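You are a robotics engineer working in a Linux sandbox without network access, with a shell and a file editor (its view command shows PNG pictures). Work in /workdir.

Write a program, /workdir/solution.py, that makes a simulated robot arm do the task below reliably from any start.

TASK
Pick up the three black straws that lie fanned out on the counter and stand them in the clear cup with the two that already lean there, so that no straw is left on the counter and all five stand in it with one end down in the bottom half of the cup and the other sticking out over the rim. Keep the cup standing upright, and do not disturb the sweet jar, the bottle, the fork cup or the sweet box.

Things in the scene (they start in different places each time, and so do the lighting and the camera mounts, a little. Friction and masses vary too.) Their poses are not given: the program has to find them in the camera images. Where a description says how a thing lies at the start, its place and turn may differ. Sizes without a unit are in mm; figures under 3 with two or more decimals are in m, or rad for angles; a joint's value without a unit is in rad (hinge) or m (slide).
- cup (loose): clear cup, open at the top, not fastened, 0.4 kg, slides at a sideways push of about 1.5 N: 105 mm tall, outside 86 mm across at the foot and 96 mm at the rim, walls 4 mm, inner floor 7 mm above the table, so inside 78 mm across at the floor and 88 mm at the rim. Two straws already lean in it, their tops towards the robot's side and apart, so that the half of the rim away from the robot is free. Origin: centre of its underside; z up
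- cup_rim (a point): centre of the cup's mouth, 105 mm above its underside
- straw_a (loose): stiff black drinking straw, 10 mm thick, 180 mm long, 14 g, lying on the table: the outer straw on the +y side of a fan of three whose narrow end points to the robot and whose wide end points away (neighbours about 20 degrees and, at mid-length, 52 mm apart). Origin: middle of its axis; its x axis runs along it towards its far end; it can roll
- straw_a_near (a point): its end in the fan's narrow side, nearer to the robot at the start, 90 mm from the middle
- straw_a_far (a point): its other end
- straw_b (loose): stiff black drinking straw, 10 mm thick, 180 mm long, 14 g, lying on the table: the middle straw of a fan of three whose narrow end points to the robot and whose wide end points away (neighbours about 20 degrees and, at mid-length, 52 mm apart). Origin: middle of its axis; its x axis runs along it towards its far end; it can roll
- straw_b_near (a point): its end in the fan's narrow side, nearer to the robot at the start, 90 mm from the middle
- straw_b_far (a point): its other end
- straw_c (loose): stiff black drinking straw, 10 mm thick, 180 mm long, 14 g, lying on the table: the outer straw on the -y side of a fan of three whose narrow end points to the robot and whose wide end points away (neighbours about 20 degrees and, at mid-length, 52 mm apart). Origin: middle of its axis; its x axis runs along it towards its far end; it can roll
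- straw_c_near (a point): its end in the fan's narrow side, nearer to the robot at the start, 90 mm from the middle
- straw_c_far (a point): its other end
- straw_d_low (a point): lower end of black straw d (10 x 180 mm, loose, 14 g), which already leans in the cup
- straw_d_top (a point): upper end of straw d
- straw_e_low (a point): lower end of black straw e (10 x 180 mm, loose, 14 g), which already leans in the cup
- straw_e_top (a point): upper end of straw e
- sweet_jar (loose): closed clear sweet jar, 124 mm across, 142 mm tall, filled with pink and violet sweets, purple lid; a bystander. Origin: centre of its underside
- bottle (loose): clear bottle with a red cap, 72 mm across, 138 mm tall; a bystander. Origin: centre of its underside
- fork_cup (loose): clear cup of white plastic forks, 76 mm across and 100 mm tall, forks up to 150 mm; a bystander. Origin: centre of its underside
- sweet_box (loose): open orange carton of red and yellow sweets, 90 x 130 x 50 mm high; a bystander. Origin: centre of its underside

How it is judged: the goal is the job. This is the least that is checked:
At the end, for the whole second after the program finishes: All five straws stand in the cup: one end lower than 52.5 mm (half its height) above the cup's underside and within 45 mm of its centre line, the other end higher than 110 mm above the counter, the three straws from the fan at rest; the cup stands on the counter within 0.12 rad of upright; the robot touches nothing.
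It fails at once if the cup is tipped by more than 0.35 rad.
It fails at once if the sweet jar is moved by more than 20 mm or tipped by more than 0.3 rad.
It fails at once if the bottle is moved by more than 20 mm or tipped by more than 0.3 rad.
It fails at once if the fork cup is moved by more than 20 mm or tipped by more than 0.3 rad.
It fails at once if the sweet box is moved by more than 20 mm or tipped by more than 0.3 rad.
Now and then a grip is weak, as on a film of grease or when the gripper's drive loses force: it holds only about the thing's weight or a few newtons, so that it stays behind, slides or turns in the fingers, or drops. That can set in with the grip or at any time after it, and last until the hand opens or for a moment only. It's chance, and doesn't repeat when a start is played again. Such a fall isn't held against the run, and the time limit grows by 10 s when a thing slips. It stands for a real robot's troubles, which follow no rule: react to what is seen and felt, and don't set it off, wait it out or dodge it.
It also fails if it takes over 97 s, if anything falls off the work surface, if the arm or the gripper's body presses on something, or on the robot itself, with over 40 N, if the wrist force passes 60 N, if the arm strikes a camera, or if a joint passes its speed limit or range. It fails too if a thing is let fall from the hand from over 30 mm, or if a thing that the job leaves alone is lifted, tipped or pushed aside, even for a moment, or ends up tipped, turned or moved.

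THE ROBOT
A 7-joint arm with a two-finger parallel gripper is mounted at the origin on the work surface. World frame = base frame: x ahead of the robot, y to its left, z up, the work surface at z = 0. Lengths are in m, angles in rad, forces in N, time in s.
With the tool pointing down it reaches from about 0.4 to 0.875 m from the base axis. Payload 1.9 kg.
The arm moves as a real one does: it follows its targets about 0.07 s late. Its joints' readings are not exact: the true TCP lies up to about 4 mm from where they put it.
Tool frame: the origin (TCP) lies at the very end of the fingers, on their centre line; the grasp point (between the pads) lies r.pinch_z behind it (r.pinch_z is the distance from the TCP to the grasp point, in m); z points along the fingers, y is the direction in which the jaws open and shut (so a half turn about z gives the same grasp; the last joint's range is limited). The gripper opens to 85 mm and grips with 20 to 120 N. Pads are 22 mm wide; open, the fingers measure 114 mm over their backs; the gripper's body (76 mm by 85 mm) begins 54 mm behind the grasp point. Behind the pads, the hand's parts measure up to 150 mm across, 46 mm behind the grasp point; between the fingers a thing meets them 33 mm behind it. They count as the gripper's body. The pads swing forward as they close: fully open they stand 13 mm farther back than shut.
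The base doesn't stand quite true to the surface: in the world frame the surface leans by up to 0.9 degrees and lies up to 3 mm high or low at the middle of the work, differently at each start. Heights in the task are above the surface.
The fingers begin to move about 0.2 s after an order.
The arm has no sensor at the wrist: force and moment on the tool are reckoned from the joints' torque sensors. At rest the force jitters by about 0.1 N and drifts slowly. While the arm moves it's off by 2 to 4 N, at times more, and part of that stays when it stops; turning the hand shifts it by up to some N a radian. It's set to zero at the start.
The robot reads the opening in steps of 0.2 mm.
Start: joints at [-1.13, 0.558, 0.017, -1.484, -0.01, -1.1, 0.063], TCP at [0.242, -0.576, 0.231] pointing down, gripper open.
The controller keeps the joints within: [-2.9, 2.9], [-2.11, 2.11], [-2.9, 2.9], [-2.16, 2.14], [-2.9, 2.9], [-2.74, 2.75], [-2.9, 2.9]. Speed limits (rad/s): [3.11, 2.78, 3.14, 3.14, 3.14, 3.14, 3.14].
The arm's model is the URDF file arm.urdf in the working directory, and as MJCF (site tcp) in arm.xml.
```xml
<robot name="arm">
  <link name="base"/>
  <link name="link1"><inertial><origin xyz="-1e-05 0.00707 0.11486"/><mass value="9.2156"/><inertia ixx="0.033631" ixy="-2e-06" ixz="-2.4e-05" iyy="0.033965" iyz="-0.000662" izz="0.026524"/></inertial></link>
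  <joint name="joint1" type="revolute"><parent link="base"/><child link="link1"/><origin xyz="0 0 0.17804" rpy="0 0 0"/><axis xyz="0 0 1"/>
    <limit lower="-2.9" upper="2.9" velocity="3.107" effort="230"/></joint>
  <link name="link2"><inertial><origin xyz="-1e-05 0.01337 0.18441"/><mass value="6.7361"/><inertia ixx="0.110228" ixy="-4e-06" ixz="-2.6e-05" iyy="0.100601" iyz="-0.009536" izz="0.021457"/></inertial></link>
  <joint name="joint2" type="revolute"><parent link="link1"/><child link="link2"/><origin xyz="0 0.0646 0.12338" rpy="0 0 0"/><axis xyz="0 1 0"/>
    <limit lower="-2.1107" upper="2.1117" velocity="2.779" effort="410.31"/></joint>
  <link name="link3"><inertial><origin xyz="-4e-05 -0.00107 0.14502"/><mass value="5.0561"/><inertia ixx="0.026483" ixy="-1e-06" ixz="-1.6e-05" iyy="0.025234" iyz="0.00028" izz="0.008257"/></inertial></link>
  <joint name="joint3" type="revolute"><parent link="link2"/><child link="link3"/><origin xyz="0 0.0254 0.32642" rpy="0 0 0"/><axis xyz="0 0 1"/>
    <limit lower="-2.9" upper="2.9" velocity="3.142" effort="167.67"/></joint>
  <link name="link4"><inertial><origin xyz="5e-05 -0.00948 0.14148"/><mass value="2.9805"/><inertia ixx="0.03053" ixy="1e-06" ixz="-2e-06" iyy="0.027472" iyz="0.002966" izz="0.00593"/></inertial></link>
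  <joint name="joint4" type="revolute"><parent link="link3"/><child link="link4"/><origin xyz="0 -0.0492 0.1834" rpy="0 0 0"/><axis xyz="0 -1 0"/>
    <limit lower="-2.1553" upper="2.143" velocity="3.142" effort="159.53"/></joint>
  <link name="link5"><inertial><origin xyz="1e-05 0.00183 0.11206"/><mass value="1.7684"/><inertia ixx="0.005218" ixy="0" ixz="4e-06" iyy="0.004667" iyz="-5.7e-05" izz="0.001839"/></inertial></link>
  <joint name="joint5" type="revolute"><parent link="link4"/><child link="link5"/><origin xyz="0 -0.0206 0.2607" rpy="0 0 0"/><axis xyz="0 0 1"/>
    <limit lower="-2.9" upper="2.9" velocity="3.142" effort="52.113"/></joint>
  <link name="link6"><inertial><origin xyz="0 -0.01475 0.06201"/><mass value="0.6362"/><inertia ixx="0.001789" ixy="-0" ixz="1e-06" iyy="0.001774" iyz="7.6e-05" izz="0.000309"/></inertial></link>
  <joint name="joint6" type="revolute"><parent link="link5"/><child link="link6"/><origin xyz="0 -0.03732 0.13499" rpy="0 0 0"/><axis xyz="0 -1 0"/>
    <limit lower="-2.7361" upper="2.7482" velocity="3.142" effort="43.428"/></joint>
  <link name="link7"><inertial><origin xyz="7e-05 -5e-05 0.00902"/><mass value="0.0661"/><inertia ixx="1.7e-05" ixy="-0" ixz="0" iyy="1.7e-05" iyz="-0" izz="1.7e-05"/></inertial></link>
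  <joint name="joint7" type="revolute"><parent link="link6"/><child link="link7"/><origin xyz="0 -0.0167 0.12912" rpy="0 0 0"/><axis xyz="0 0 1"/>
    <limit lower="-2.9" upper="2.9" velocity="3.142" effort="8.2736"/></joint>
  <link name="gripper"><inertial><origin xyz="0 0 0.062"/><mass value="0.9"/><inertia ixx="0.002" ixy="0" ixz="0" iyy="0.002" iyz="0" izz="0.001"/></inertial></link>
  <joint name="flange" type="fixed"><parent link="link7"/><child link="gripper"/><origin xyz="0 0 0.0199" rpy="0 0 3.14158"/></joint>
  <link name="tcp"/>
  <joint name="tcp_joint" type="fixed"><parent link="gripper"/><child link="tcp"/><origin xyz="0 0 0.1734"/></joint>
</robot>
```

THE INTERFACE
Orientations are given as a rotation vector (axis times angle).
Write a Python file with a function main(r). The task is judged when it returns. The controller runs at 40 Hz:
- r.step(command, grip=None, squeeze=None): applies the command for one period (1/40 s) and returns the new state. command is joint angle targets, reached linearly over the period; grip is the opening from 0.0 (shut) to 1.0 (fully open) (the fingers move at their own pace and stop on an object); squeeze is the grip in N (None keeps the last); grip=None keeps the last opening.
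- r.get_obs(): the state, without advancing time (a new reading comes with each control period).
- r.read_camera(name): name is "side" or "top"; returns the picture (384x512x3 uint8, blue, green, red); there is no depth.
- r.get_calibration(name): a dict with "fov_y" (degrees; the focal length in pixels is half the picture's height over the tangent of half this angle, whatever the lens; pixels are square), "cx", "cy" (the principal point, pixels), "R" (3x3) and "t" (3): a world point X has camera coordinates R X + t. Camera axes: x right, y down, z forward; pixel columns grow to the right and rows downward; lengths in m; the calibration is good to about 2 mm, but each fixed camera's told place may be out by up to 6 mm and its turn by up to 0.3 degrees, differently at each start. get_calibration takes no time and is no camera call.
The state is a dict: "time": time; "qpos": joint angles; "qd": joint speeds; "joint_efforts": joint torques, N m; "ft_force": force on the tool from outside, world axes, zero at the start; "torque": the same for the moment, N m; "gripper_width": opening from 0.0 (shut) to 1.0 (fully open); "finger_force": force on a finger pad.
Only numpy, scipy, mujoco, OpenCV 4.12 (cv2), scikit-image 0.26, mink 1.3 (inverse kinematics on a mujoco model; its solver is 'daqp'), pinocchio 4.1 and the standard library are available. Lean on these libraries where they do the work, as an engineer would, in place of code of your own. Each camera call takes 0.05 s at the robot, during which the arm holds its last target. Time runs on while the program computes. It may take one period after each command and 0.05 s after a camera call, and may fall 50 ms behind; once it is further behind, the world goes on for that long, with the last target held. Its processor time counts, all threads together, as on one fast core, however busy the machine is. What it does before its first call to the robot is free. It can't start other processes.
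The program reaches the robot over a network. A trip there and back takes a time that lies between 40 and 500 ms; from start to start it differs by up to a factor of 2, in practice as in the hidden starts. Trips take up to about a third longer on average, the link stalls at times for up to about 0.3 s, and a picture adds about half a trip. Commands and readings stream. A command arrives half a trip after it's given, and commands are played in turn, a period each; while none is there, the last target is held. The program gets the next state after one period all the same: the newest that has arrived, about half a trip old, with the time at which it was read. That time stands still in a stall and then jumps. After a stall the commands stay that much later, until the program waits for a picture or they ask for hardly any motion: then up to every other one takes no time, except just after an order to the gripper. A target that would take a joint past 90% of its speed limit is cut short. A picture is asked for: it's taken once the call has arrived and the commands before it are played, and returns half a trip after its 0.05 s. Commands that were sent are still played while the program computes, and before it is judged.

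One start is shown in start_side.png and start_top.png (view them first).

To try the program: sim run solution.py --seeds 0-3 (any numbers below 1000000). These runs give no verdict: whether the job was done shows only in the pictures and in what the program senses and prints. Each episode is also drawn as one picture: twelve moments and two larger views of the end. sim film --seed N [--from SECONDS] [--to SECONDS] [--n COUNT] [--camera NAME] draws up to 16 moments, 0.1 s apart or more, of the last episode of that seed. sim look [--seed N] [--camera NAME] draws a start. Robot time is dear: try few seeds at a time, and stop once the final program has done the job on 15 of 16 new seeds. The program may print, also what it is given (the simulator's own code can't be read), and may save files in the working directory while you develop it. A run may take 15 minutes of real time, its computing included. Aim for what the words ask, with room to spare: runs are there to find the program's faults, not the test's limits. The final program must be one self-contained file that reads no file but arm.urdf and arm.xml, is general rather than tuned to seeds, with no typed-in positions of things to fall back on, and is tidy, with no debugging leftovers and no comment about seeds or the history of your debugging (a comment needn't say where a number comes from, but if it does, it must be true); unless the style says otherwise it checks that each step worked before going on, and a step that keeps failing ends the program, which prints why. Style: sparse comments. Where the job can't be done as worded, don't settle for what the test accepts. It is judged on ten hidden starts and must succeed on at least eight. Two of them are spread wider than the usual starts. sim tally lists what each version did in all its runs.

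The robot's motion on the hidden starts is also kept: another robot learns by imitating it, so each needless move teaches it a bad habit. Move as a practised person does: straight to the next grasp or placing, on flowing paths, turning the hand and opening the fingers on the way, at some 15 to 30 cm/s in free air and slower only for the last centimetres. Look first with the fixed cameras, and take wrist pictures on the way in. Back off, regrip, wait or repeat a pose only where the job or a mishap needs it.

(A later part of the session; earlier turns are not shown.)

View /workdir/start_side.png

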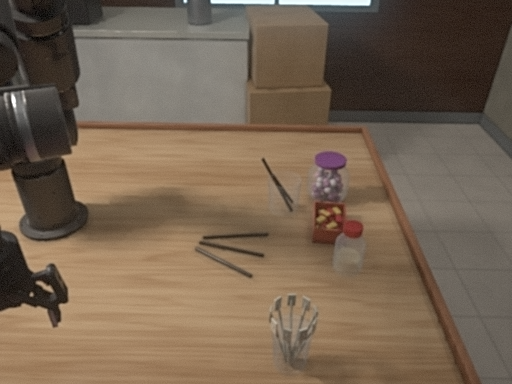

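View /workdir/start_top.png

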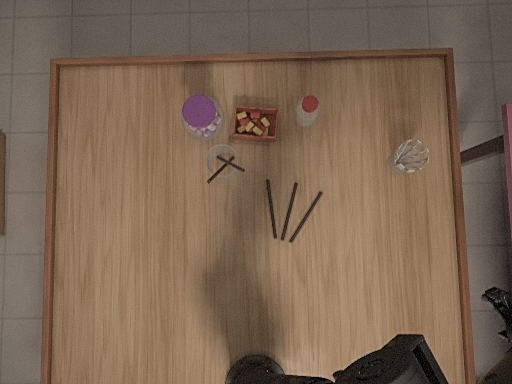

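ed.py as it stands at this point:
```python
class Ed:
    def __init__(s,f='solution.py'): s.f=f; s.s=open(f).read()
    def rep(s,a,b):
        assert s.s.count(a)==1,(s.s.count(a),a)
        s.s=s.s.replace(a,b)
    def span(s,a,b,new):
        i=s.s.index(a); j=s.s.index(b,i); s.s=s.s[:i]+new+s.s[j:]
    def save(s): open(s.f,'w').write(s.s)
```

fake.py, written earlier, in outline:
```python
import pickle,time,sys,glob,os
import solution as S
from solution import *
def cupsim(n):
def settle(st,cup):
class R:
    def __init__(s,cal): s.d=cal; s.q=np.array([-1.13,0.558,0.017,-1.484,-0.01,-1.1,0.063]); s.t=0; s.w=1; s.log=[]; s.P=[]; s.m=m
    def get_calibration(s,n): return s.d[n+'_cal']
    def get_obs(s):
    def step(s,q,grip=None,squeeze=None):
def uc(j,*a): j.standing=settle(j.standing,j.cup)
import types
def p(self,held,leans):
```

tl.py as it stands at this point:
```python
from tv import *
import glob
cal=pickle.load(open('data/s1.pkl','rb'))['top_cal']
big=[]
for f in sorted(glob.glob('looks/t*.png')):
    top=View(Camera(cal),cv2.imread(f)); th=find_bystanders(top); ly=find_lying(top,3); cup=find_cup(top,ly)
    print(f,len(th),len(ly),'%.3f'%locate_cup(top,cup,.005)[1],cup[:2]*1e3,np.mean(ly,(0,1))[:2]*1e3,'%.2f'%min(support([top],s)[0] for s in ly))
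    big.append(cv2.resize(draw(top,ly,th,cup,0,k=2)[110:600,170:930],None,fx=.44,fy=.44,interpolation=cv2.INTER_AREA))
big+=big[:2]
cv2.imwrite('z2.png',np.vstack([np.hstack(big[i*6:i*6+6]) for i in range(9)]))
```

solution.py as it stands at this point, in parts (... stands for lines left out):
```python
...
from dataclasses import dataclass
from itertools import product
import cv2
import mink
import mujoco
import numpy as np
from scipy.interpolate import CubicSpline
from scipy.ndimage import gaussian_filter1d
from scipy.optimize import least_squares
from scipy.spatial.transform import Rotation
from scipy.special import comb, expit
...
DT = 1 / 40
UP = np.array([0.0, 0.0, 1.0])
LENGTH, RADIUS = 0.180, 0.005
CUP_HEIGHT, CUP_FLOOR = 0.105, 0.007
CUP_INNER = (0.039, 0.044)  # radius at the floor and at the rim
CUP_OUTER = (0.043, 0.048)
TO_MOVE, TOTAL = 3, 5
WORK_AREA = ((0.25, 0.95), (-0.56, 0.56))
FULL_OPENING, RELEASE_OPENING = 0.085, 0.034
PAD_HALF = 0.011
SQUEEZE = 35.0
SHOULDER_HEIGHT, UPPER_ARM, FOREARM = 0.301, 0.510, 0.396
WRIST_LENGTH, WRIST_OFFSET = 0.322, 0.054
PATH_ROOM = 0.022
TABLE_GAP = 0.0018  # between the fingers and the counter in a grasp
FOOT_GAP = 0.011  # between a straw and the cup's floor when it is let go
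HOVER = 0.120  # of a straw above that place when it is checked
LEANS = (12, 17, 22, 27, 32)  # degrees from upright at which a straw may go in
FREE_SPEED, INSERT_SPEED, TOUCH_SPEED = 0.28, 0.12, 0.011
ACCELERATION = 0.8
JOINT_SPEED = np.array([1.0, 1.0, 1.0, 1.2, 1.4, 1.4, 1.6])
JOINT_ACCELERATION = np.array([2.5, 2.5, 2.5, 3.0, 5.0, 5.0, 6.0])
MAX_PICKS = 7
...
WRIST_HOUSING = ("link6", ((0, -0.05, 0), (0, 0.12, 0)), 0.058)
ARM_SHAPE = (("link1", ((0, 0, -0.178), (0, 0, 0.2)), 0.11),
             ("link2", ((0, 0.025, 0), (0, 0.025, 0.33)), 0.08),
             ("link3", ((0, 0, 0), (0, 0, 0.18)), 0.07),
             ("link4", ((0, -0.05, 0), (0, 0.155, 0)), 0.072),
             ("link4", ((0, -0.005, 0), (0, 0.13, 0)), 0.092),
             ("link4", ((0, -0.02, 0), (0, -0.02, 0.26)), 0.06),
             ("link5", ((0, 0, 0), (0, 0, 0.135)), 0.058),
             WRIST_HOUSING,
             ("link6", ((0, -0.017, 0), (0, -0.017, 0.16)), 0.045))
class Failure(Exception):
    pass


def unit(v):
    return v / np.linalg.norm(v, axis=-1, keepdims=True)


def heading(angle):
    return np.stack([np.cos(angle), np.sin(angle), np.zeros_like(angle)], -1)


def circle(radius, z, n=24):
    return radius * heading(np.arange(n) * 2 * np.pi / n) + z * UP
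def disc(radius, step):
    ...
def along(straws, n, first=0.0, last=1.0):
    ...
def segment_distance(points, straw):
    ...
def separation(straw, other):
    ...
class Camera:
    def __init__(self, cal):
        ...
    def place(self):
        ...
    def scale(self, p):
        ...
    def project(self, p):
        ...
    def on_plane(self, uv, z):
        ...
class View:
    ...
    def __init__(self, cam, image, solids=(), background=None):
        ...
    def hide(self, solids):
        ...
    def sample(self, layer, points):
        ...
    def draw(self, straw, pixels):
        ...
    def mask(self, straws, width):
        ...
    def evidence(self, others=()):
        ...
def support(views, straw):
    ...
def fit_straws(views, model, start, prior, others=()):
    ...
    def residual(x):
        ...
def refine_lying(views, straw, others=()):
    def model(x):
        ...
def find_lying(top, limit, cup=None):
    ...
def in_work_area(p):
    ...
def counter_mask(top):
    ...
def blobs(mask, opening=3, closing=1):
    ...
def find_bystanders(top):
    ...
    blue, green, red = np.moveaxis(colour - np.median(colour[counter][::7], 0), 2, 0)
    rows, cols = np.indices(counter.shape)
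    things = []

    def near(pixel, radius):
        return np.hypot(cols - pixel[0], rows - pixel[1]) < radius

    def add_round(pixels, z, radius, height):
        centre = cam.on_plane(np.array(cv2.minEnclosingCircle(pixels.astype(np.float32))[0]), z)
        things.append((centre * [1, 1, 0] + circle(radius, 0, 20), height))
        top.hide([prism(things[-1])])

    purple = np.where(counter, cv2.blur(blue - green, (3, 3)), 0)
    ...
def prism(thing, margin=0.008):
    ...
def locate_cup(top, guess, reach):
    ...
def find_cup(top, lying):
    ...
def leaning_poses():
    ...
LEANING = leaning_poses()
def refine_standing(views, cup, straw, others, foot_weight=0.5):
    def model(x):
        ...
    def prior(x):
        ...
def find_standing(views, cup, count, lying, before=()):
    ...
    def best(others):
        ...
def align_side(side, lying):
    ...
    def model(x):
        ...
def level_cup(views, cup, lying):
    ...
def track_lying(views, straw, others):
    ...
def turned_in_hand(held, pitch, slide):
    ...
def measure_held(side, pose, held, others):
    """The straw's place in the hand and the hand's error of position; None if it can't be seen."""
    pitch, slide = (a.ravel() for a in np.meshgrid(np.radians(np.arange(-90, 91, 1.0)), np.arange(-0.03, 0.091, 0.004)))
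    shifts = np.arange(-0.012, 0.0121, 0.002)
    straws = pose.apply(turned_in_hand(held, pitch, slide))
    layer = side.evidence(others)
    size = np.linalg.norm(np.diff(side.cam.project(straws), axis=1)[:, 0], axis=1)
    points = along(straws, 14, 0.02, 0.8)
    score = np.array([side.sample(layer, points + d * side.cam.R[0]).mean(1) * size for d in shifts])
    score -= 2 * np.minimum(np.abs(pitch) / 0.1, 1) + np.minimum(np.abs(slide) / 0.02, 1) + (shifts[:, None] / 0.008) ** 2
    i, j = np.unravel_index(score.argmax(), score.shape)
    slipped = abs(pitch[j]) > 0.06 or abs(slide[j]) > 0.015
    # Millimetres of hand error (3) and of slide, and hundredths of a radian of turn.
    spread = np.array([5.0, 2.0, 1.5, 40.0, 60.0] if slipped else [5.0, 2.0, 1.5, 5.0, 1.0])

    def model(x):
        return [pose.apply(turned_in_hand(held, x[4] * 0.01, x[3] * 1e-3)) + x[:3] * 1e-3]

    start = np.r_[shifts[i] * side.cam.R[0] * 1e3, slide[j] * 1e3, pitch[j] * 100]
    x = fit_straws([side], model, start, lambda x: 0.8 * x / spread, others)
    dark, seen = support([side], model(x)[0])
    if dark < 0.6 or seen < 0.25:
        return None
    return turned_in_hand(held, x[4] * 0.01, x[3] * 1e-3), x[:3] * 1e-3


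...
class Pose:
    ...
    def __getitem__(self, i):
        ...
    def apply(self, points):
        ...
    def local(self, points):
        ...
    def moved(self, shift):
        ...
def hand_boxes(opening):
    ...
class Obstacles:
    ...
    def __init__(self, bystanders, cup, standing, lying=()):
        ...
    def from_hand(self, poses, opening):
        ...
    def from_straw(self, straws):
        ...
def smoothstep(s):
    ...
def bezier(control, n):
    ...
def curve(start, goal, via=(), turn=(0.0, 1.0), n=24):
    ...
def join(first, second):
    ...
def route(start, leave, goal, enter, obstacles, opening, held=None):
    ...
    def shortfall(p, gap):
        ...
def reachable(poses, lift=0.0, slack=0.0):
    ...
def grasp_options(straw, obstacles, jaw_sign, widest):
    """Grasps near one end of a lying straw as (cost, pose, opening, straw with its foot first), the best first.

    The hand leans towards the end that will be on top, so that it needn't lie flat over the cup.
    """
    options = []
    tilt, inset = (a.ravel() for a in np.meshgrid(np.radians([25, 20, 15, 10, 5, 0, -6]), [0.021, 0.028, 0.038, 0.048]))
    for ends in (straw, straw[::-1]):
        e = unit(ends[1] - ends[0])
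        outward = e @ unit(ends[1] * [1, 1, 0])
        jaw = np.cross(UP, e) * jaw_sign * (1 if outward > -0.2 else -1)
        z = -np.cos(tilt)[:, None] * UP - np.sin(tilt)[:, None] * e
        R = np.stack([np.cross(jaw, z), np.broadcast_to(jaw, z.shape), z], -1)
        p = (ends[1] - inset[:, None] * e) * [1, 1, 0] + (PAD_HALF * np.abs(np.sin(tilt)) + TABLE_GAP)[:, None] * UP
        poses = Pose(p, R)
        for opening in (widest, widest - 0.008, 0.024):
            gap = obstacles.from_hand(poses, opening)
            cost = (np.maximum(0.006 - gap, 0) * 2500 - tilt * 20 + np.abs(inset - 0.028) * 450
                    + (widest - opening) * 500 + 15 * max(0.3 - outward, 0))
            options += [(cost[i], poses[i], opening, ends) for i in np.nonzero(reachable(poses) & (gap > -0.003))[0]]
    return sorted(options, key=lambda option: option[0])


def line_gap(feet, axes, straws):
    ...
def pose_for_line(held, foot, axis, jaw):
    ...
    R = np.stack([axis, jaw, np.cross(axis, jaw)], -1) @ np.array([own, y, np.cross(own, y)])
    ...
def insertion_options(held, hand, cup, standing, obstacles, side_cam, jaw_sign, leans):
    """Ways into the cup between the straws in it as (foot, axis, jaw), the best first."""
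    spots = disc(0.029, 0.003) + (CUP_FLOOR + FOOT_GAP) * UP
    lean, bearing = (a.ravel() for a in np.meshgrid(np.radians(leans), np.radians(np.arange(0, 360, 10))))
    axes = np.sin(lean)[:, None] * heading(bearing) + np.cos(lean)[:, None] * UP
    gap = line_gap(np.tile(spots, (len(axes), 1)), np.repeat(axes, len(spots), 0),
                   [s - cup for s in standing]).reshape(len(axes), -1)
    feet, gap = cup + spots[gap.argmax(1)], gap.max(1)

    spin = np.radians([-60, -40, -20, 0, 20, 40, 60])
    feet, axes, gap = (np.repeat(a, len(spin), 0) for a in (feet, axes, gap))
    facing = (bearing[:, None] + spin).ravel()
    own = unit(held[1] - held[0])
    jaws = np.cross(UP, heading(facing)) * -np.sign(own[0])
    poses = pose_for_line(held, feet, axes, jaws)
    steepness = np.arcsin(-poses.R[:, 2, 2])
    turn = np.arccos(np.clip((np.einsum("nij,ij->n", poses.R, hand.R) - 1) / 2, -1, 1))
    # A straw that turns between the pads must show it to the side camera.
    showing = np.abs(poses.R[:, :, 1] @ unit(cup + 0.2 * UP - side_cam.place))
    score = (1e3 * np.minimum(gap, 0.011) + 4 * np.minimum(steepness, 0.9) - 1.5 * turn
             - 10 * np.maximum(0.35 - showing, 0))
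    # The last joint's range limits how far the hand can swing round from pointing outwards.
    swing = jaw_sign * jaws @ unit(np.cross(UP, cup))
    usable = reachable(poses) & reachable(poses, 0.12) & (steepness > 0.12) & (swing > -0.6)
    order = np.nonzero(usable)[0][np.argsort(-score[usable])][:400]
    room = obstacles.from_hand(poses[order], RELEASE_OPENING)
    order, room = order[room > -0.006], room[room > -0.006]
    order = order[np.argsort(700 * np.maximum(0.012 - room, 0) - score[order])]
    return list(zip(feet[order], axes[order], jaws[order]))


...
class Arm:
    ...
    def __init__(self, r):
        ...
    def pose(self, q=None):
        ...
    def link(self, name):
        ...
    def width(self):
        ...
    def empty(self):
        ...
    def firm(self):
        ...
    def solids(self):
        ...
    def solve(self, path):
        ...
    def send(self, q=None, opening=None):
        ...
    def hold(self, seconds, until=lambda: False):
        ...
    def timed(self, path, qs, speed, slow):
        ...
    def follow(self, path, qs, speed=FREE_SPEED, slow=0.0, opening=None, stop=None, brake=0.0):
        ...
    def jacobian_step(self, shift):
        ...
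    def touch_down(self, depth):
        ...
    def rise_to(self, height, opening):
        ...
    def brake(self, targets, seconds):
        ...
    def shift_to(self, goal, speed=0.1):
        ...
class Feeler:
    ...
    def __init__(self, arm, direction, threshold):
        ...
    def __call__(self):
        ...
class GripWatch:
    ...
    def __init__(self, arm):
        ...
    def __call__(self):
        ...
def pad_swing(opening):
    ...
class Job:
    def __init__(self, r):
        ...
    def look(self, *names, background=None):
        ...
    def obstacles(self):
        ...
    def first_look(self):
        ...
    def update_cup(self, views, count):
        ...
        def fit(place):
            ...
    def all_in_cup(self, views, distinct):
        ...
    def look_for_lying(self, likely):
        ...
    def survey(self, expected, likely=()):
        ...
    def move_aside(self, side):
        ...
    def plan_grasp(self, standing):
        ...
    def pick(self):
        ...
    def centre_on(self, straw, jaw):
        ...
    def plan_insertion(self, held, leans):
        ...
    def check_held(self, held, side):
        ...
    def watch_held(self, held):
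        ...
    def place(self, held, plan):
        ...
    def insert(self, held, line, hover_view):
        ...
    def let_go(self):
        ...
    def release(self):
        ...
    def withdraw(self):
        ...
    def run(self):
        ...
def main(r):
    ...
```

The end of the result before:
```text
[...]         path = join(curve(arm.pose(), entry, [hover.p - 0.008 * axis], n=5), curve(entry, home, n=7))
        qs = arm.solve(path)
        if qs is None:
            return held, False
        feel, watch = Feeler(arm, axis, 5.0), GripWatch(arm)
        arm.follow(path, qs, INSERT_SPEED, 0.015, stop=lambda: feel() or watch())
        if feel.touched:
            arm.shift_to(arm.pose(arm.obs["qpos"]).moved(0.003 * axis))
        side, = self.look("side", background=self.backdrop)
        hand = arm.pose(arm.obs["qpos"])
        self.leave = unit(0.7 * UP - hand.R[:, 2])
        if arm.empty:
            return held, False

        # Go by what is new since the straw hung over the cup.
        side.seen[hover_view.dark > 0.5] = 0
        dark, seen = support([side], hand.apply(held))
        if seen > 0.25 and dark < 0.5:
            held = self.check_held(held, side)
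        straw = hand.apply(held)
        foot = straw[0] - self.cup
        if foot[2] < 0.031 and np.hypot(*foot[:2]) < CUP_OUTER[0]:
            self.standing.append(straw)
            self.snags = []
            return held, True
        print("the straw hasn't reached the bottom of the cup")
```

```bash
cd /workdir; export OMP_NUM_THREADS=1 OPENBLAS_NUM_THREADS=1; python3 - <<'E'
from ed import Ed
e=Ed()
e.span("    def add_round","def prism",'''    def largest(name, mask, *kernels):
        found = blobs(mask, *kernels)
        if not found:
            raise Failure(f"the {name} was not found")
        return found[0]

    def add_round(pixels, z, radius, height):
        centre = cam.on_plane(np.array(cv2.minEnclosingCircle(pixels.astype(np.float32))[0]), z)
        things.append((centre * [1, 1, 0] + circle(radius, 0, 20), height))
        top.hide([prism(things[-1])])

    purple = np.where(counter, cv2.blur(blue - green, (3, 3)), 0)
    add_round(largest("sweet jar", purple > 0.75 * cv2.blur(purple, (15, 15)).max(), 9), 0.142, 0.062, 0.142)

    # Unlike the box, the bottle's cap is red and bright all over.
    reddish = area & (top.seen > 0) & (red - green > 0.17)
    spot = cv2.getStructuringElement(cv2.MORPH_ELLIPSE, (9, 9))
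    plain = cv2.erode(np.where(reddish, red, -9).astype(np.float32), spot)
    cap = largest("bottle", plain > max(plain.max() - 0.12, -2), 1)
    add_round(cap, 0.138, 0.036, 0.138)

    box = largest("sweet box", reddish & ~near(cap.mean(0), 11), 13, 15)
    corners = cv2.boxPoints(cv2.minAreaRect(cam.on_plane(box, 0.04)[:, :2].astype(np.float32)))
    corners = np.c_[corners, np.zeros(4)]
    sides = np.stack([corners, np.roll(corners, 1, 0)], 1)
    things.append((along(sides, 6, 0, 5 / 6).reshape(-1, 3), 0.055))
    top.hide([prism(things[-1], 0.015)])

    # The forks are the greyest patch left, unless they stand outside the work area.
    grey = np.where(counter & (top.seen > 0), blue - red, 0).astype(np.float32)
    sheen = np.maximum(cv2.morphologyEx(grey, cv2.MORPH_OPEN, np.ones((45, 45), np.uint8)), 0)
    grey = cv2.blur(grey, (5, 5)) - sheen
    _, greyest, _, peak = cv2.minMaxLoc(cv2.blur(grey, (25, 25)))
    if greyest > 0.13:
        add_round(largest("fork cup", near(peak, 26) & (grey > 0.55 * greyest), 5), 0.12, 0.055, 0.15)
    return things


''')
e.save()
E
mkdir -p looks2; for s in $(seq 200 349); do f=$(sim look --seed $s --camera top | cut -d' ' -f2); mv $f looks2/t$s.png; done
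cat > tl.py <<'E'
import glob,pickle
src=open('solution.py').read().replace("    if greyest > 0.13:","    G[:]=greyest,np.where(near(peak,35),0,cv2.blur(grey,(25,25))).max()\n    if greyest > 0.13:"); G=[]; exec(src)
np.set_printoptions(precision=3,suppress=True,linewidth=200)
cal=pickle.load(open('data/s1.pkl','rb'))['top_cal']; rows=[]; fs=sorted(glob.glob('looks*/t*.png'))
for f in fs:
    top=View(Camera(cal),cv2.imread(f)); th=find_bystanders(top); ly=find_lying(top,3); cup=find_cup(top,ly); st=find_standing([top],cup,2,ly)
    m=np.mean(ly,1); d=np.sort([np.linalg.norm(m[i]-m[i-1]) for i in range(len(m))]); b=th[2][0]; sides=np.sort([np.linalg.norm(b[0]-b[6]),np.linalg.norm(b[6]-b[12])])
    rows.append([len(th),len(ly),*G,locate_cup(top,cup,0)[1],min(support([top],s)[0] for s in ly),min(support([top],s)[0] for s in st),*d,*sides,*[x for t in th for x in t[0].mean(0)[:2]]][:19]+[0,0]*(4-len(th)))
r=np.array(rows); print('nby nly fork 2nd ring lysup stsup d d d box box jar cap box fork'); print(np.percentile(r,[0,2,50,98,100],axis=0).T); print([fs[i] for i in r.argmin(0)[[2,4,5,6]]],[fs[i] for i in r.argmax(0)[[3,10,11]]])
E
python3 tl.py
cat > fake2.py <<'E'
from fake import *
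import collections
rng=np.random.default_rng(int(sys.argv[1])); C=collections.Counter()
for f,(th,ly,cup,st) in list(sc.items())*2:
    def fl(j): j.bystanders,j.lying,j.cup,j.standing=th,list(ly),cup,list(st); j.arm.tops=np.vstack([o+h*UP for o,h in th]); j.leave=unit((ly[0].mean(0)-j.arm.pose().p)*[1,1,0])
    Job.first_look=fl; r=R(cal); j=Job(r); mode=rng.choice(['turn','drop']); k=rng.integers(2,5); ev={'n':rng.integers(8,90),'done':False}
    class GW:
        def __init__(s,a): s.n=0
        def __call__(s):
            s.n+=1
            if len(j.standing)==k and not ev['done'] and s.n==ev['n']:
                ev['done']=True; ev['pend']=True
                if mode=='drop': r.w=0; j.arm.obs=r.get_obs(); ev['p']=j.arm.pose().p
                return True
    S.GripWatch=GW
    def mh(side,pose,held,o):
        if ev.pop('pend',0):
            a=np.radians(np.arange(-90,91)); c=pose.apply(turned_in_hand(held,a,0*a)); ok=c[:,0,2]>.005; b=a[np.argmin(np.where(ok,c[:,0,2],9))]
            return turned_in_hand(held,b*rng.uniform(.1,1),rng.uniform(-.01,.005)),np.zeros(3)
    S.measure_held=mh
    def sv(j,expected,likely=()):
        if ev.pop('pend',0):
            j.touched=None; j.move_aside(1 if j.arm.pose().p[1]>0 else -1)
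            for _ in range(999):
                h=heading(np.array(rng.uniform(0,6.3)))*.09; m=ev['p']*[1,1,0]+[-.05,0,.005]+rng.normal(0,.05,3)*[1,1,0]; s=np.array([m-h,m+h]); P=along(s,20)
                if np.linalg.norm(P-cup,axis=1).min()>.05 and np.linalg.norm(P[:,None]-np.vstack([o for o,_ in th]),axis=2).min()>.012 and m[0]<.72: break
            j.lying.append(s); ev['s']=s
    Job.survey=sv
    try: j.run(); C[mode,'ok']+=1
    except Failure as ex: C[mode,str(ex)]+=1; print(f,mode,ex,len(j.standing),cup,[x.ravel() for x in j.lying],j.arm.pose().p)
print(C)
E
for i in 1 2 3; do python3 fake2.py $i 2>&1 | grep -v '^the straw' > g$i.txt & done; wait; cat g?.txt
```

```text
looks/t131.png drop no straw on the counter can be reached 4 [ 0.48 -0.2   0.  ] [array([ 0.55, -0.16,  0.01,  0.42, -0.04,  0.01])] [ 0.51 -0.24  0.15]
looks/t101.png drop no straw on the counter can be reached 4 [0.47 0.19 0.  ] [array([0.42, 0.18, 0.01, 0.29, 0.06, 0.01])] [0.44 0.19 0.17]
Counter({(np.str_('turn'), 'ok'): 58, (np.str_('drop'), 'ok'): 44, (np.str_('drop'), 'no straw on the counter can be reached'): 2})
looks/t104.png drop no straw on the counter can be reached 4 [ 0.55 -0.23  0.  ] [array([ 0.5 , -0.25,  0.01,  0.41, -0.09,  0.01])] [ 0.3  -0.42  0.26]
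looks/t118.png drop no straw on the counter can be reached 4 [0.54 0.2  0.  ] [array([0.31, 0.2 , 0.01, 0.49, 0.23, 0.01])] [0.5  0.2  0.17]
looks/t132.png drop no straw on the counter can be reached 4 [0.45 0.21 0.  ] [array([0.41, 0.22, 0.01, 0.28, 0.1 , 0.01])] [0.45 0.17 0.17]
Counter({(np.str_('drop'), 'ok'): 55, (np.str_('turn'), 'ok'): 46, (np.str_('drop'), 'no straw on the counter can be reached'): 3})
looks/t7.png drop no straw on the counter can be reached 4 [0.49 0.09 0.  ] [array([ 0.45, -0.04,  0.01,  0.57,  0.1 ,  0.01])] [0.46 0.1  0.17]
Counter({(np.str_('turn'), 'ok'): 54, (np.str_('drop'), 'ok'): 49, (np.str_('drop'), 'no straw on the counter can be reached'): 1})
Traceback (most recent call last):
  File "/workdir/tl.py", line 9, in <module>
    r=np.array(rows); print('nby nly fork 2nd ring lysup stsup d d d box box jar cap box fork'); print(np.percentile(r,[0,2,50,98,100],axis=0).T); print([fs[i] for i in r.argmin(0)[[2,4,5,6]]],[fs[i] for i in r.argmax(0)[[3,10,11]]])
ValueError: setting an array element with a sequence. The requested array has an inhomogeneous shape after 1 dimensions. The detected shape was (202,) + inhomogeneous part.
```

```bash
cd /workdir; export OMP_NUM_THREADS=1 OPENBLAS_NUM_THREADS=1; python3 - <<'E'
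from ed import Ed
e=Ed()
e.rep("    tilt, inset = (a.ravel() for a in np.meshgrid(np.radians([25, 20, 15, 10, 5, 0, -6]), [0.021, 0.028, 0.038, 0.048]))",
"    tilt, inset = pairs(np.radians([35, 25, 20, 15, 10, 5, 0, -6, -15]), [0.021, 0.028, 0.038, 0.048, 0.060])")
e.rep("np.maximum(0.006 - gap, 0) * 2500 - tilt * 20 + np.abs(inset - 0.028) * 450\n                    + (widest - opening) * 500 + 15 * max(0.3 - outward, 0))",
"np.maximum(0.006 - gap, 0) * 2500 - tilt * 20 + 12 * (np.abs(tilt - 0.17) > 0.3)\n                    + np.abs(inset - 0.028) * 450 + (widest - opening) * 500 + 15 * max(0.3 - outward, 0))")
e.rep("(a.ravel() for a in np.meshgrid(np.radians(np.arange(-90, 91, 1.0)), np.arange(-0.03, 0.091, 0.004)))","pairs(np.radians(np.arange(-90, 91)), np.arange(-0.03, 0.091, 0.004))")
e.rep("(a.ravel() for a in np.meshgrid(np.radians(leans), np.radians(np.arange(0, 360, 10))))","pairs(np.radians(leans), np.radians(np.arange(0, 360, 10)))")
e.rep("def heading(","def pairs(first, second):\n    return [a.ravel() for a in np.meshgrid(first, second)]\n\n\ndef heading(")
e.rep("    score -= 2 * np.minimum(np.abs(pitch) / 0.1, 1) + np.minimum(np.abs(slide) / 0.02, 1) + (shifts[:, None] / 0.008) ** 2\n","    score -= 2 * np.minimum(np.abs(pitch) / 0.1, 1) + np.minimum(np.abs(slide) / 0.02, 1)\n    score -= (shifts[:, None] / 0.008) ** 2\n")
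e.save()
E
sed -i 's/\[:19\]+\[0,0\]\*(4-len(th)))/+[0,0]*(4-len(th)))/' tl.py
for i in 1 2 3; do python3 fake2.py $i 2>&1 | grep -v '^the straw' > g$i.txt & done; python3 tl.py; wait; cat g?.txt
```

```text
nby nly fork 2nd ring lysup stsup d d d box box jar cap box fork
[[ 3.     4.     4.     4.     4.   ]
 [ 3.     3.     3.     3.     3.   ]
 [ 0.118  0.147  0.196  0.24   0.249]
 [ 0.039  0.041  0.063  0.12   0.137]
 [ 0.047  0.06   0.093  0.119  0.126]
 [ 0.809  0.857  0.989  1.     1.   ]
 [ 0.773  0.906  0.991  0.999  1.   ]
 [ 0.047  0.048  0.051  0.056  0.187]
 [ 0.049  0.05   0.054  0.504  0.804]
 [ 0.095  0.098  0.104  0.545  0.893]
 [ 0.089  0.096  0.103  0.112  0.128]
 [ 0.118  0.12   0.131  0.142  0.157]
 [ 0.727  0.735  0.793  0.852  0.871]
 [ 0.095  0.109  0.176  0.242  0.25 ]
 [ 0.709  0.725  0.779  0.838  0.859]
 [-0.275 -0.244 -0.177 -0.111 -0.104]
 [ 0.65   0.729  0.784  0.884  0.911]
 [-0.11  -0.071 -0.003  0.068  0.077]
 [ 0.     0.532  0.619  0.683  0.711]
 [-0.491 -0.478 -0.435 -0.377  0.   ]]
['looks2/t271.png', 'looks/t136.png', 'looks2/t281.png', 'looks2/t222.png'] ['looks/t14.png', 'looks/t108.png', 'looks/t108.png']
looks/t101.png drop no straw on the counter can be reached 4 [0.47 0.19 0.  ] [array([0.42, 0.18, 0.01, 0.29, 0.06, 0.01])] [0.44 0.19 0.17]
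Counter({(np.str_('turn'), 'ok'): 58, (np.str_('drop'), 'ok'): 45, (np.str_('drop'), 'no straw on the counter can be reached'): 1})
looks/t132.png drop no straw on the counter can be reached 4 [0.45 0.21 0.  ] [array([0.41, 0.22, 0.01, 0.28, 0.1 , 0.01])] [0.45 0.17 0.17]
Counter({(np.str_('drop'), 'ok'): 59, (np.str_('turn'), 'ok'): 44, (np.str_('drop'), 'no straw on the counter can be reached'): 1})
Counter({(np.str_('turn'), 'ok'): 54, (np.str_('drop'), 'ok'): 50})
```

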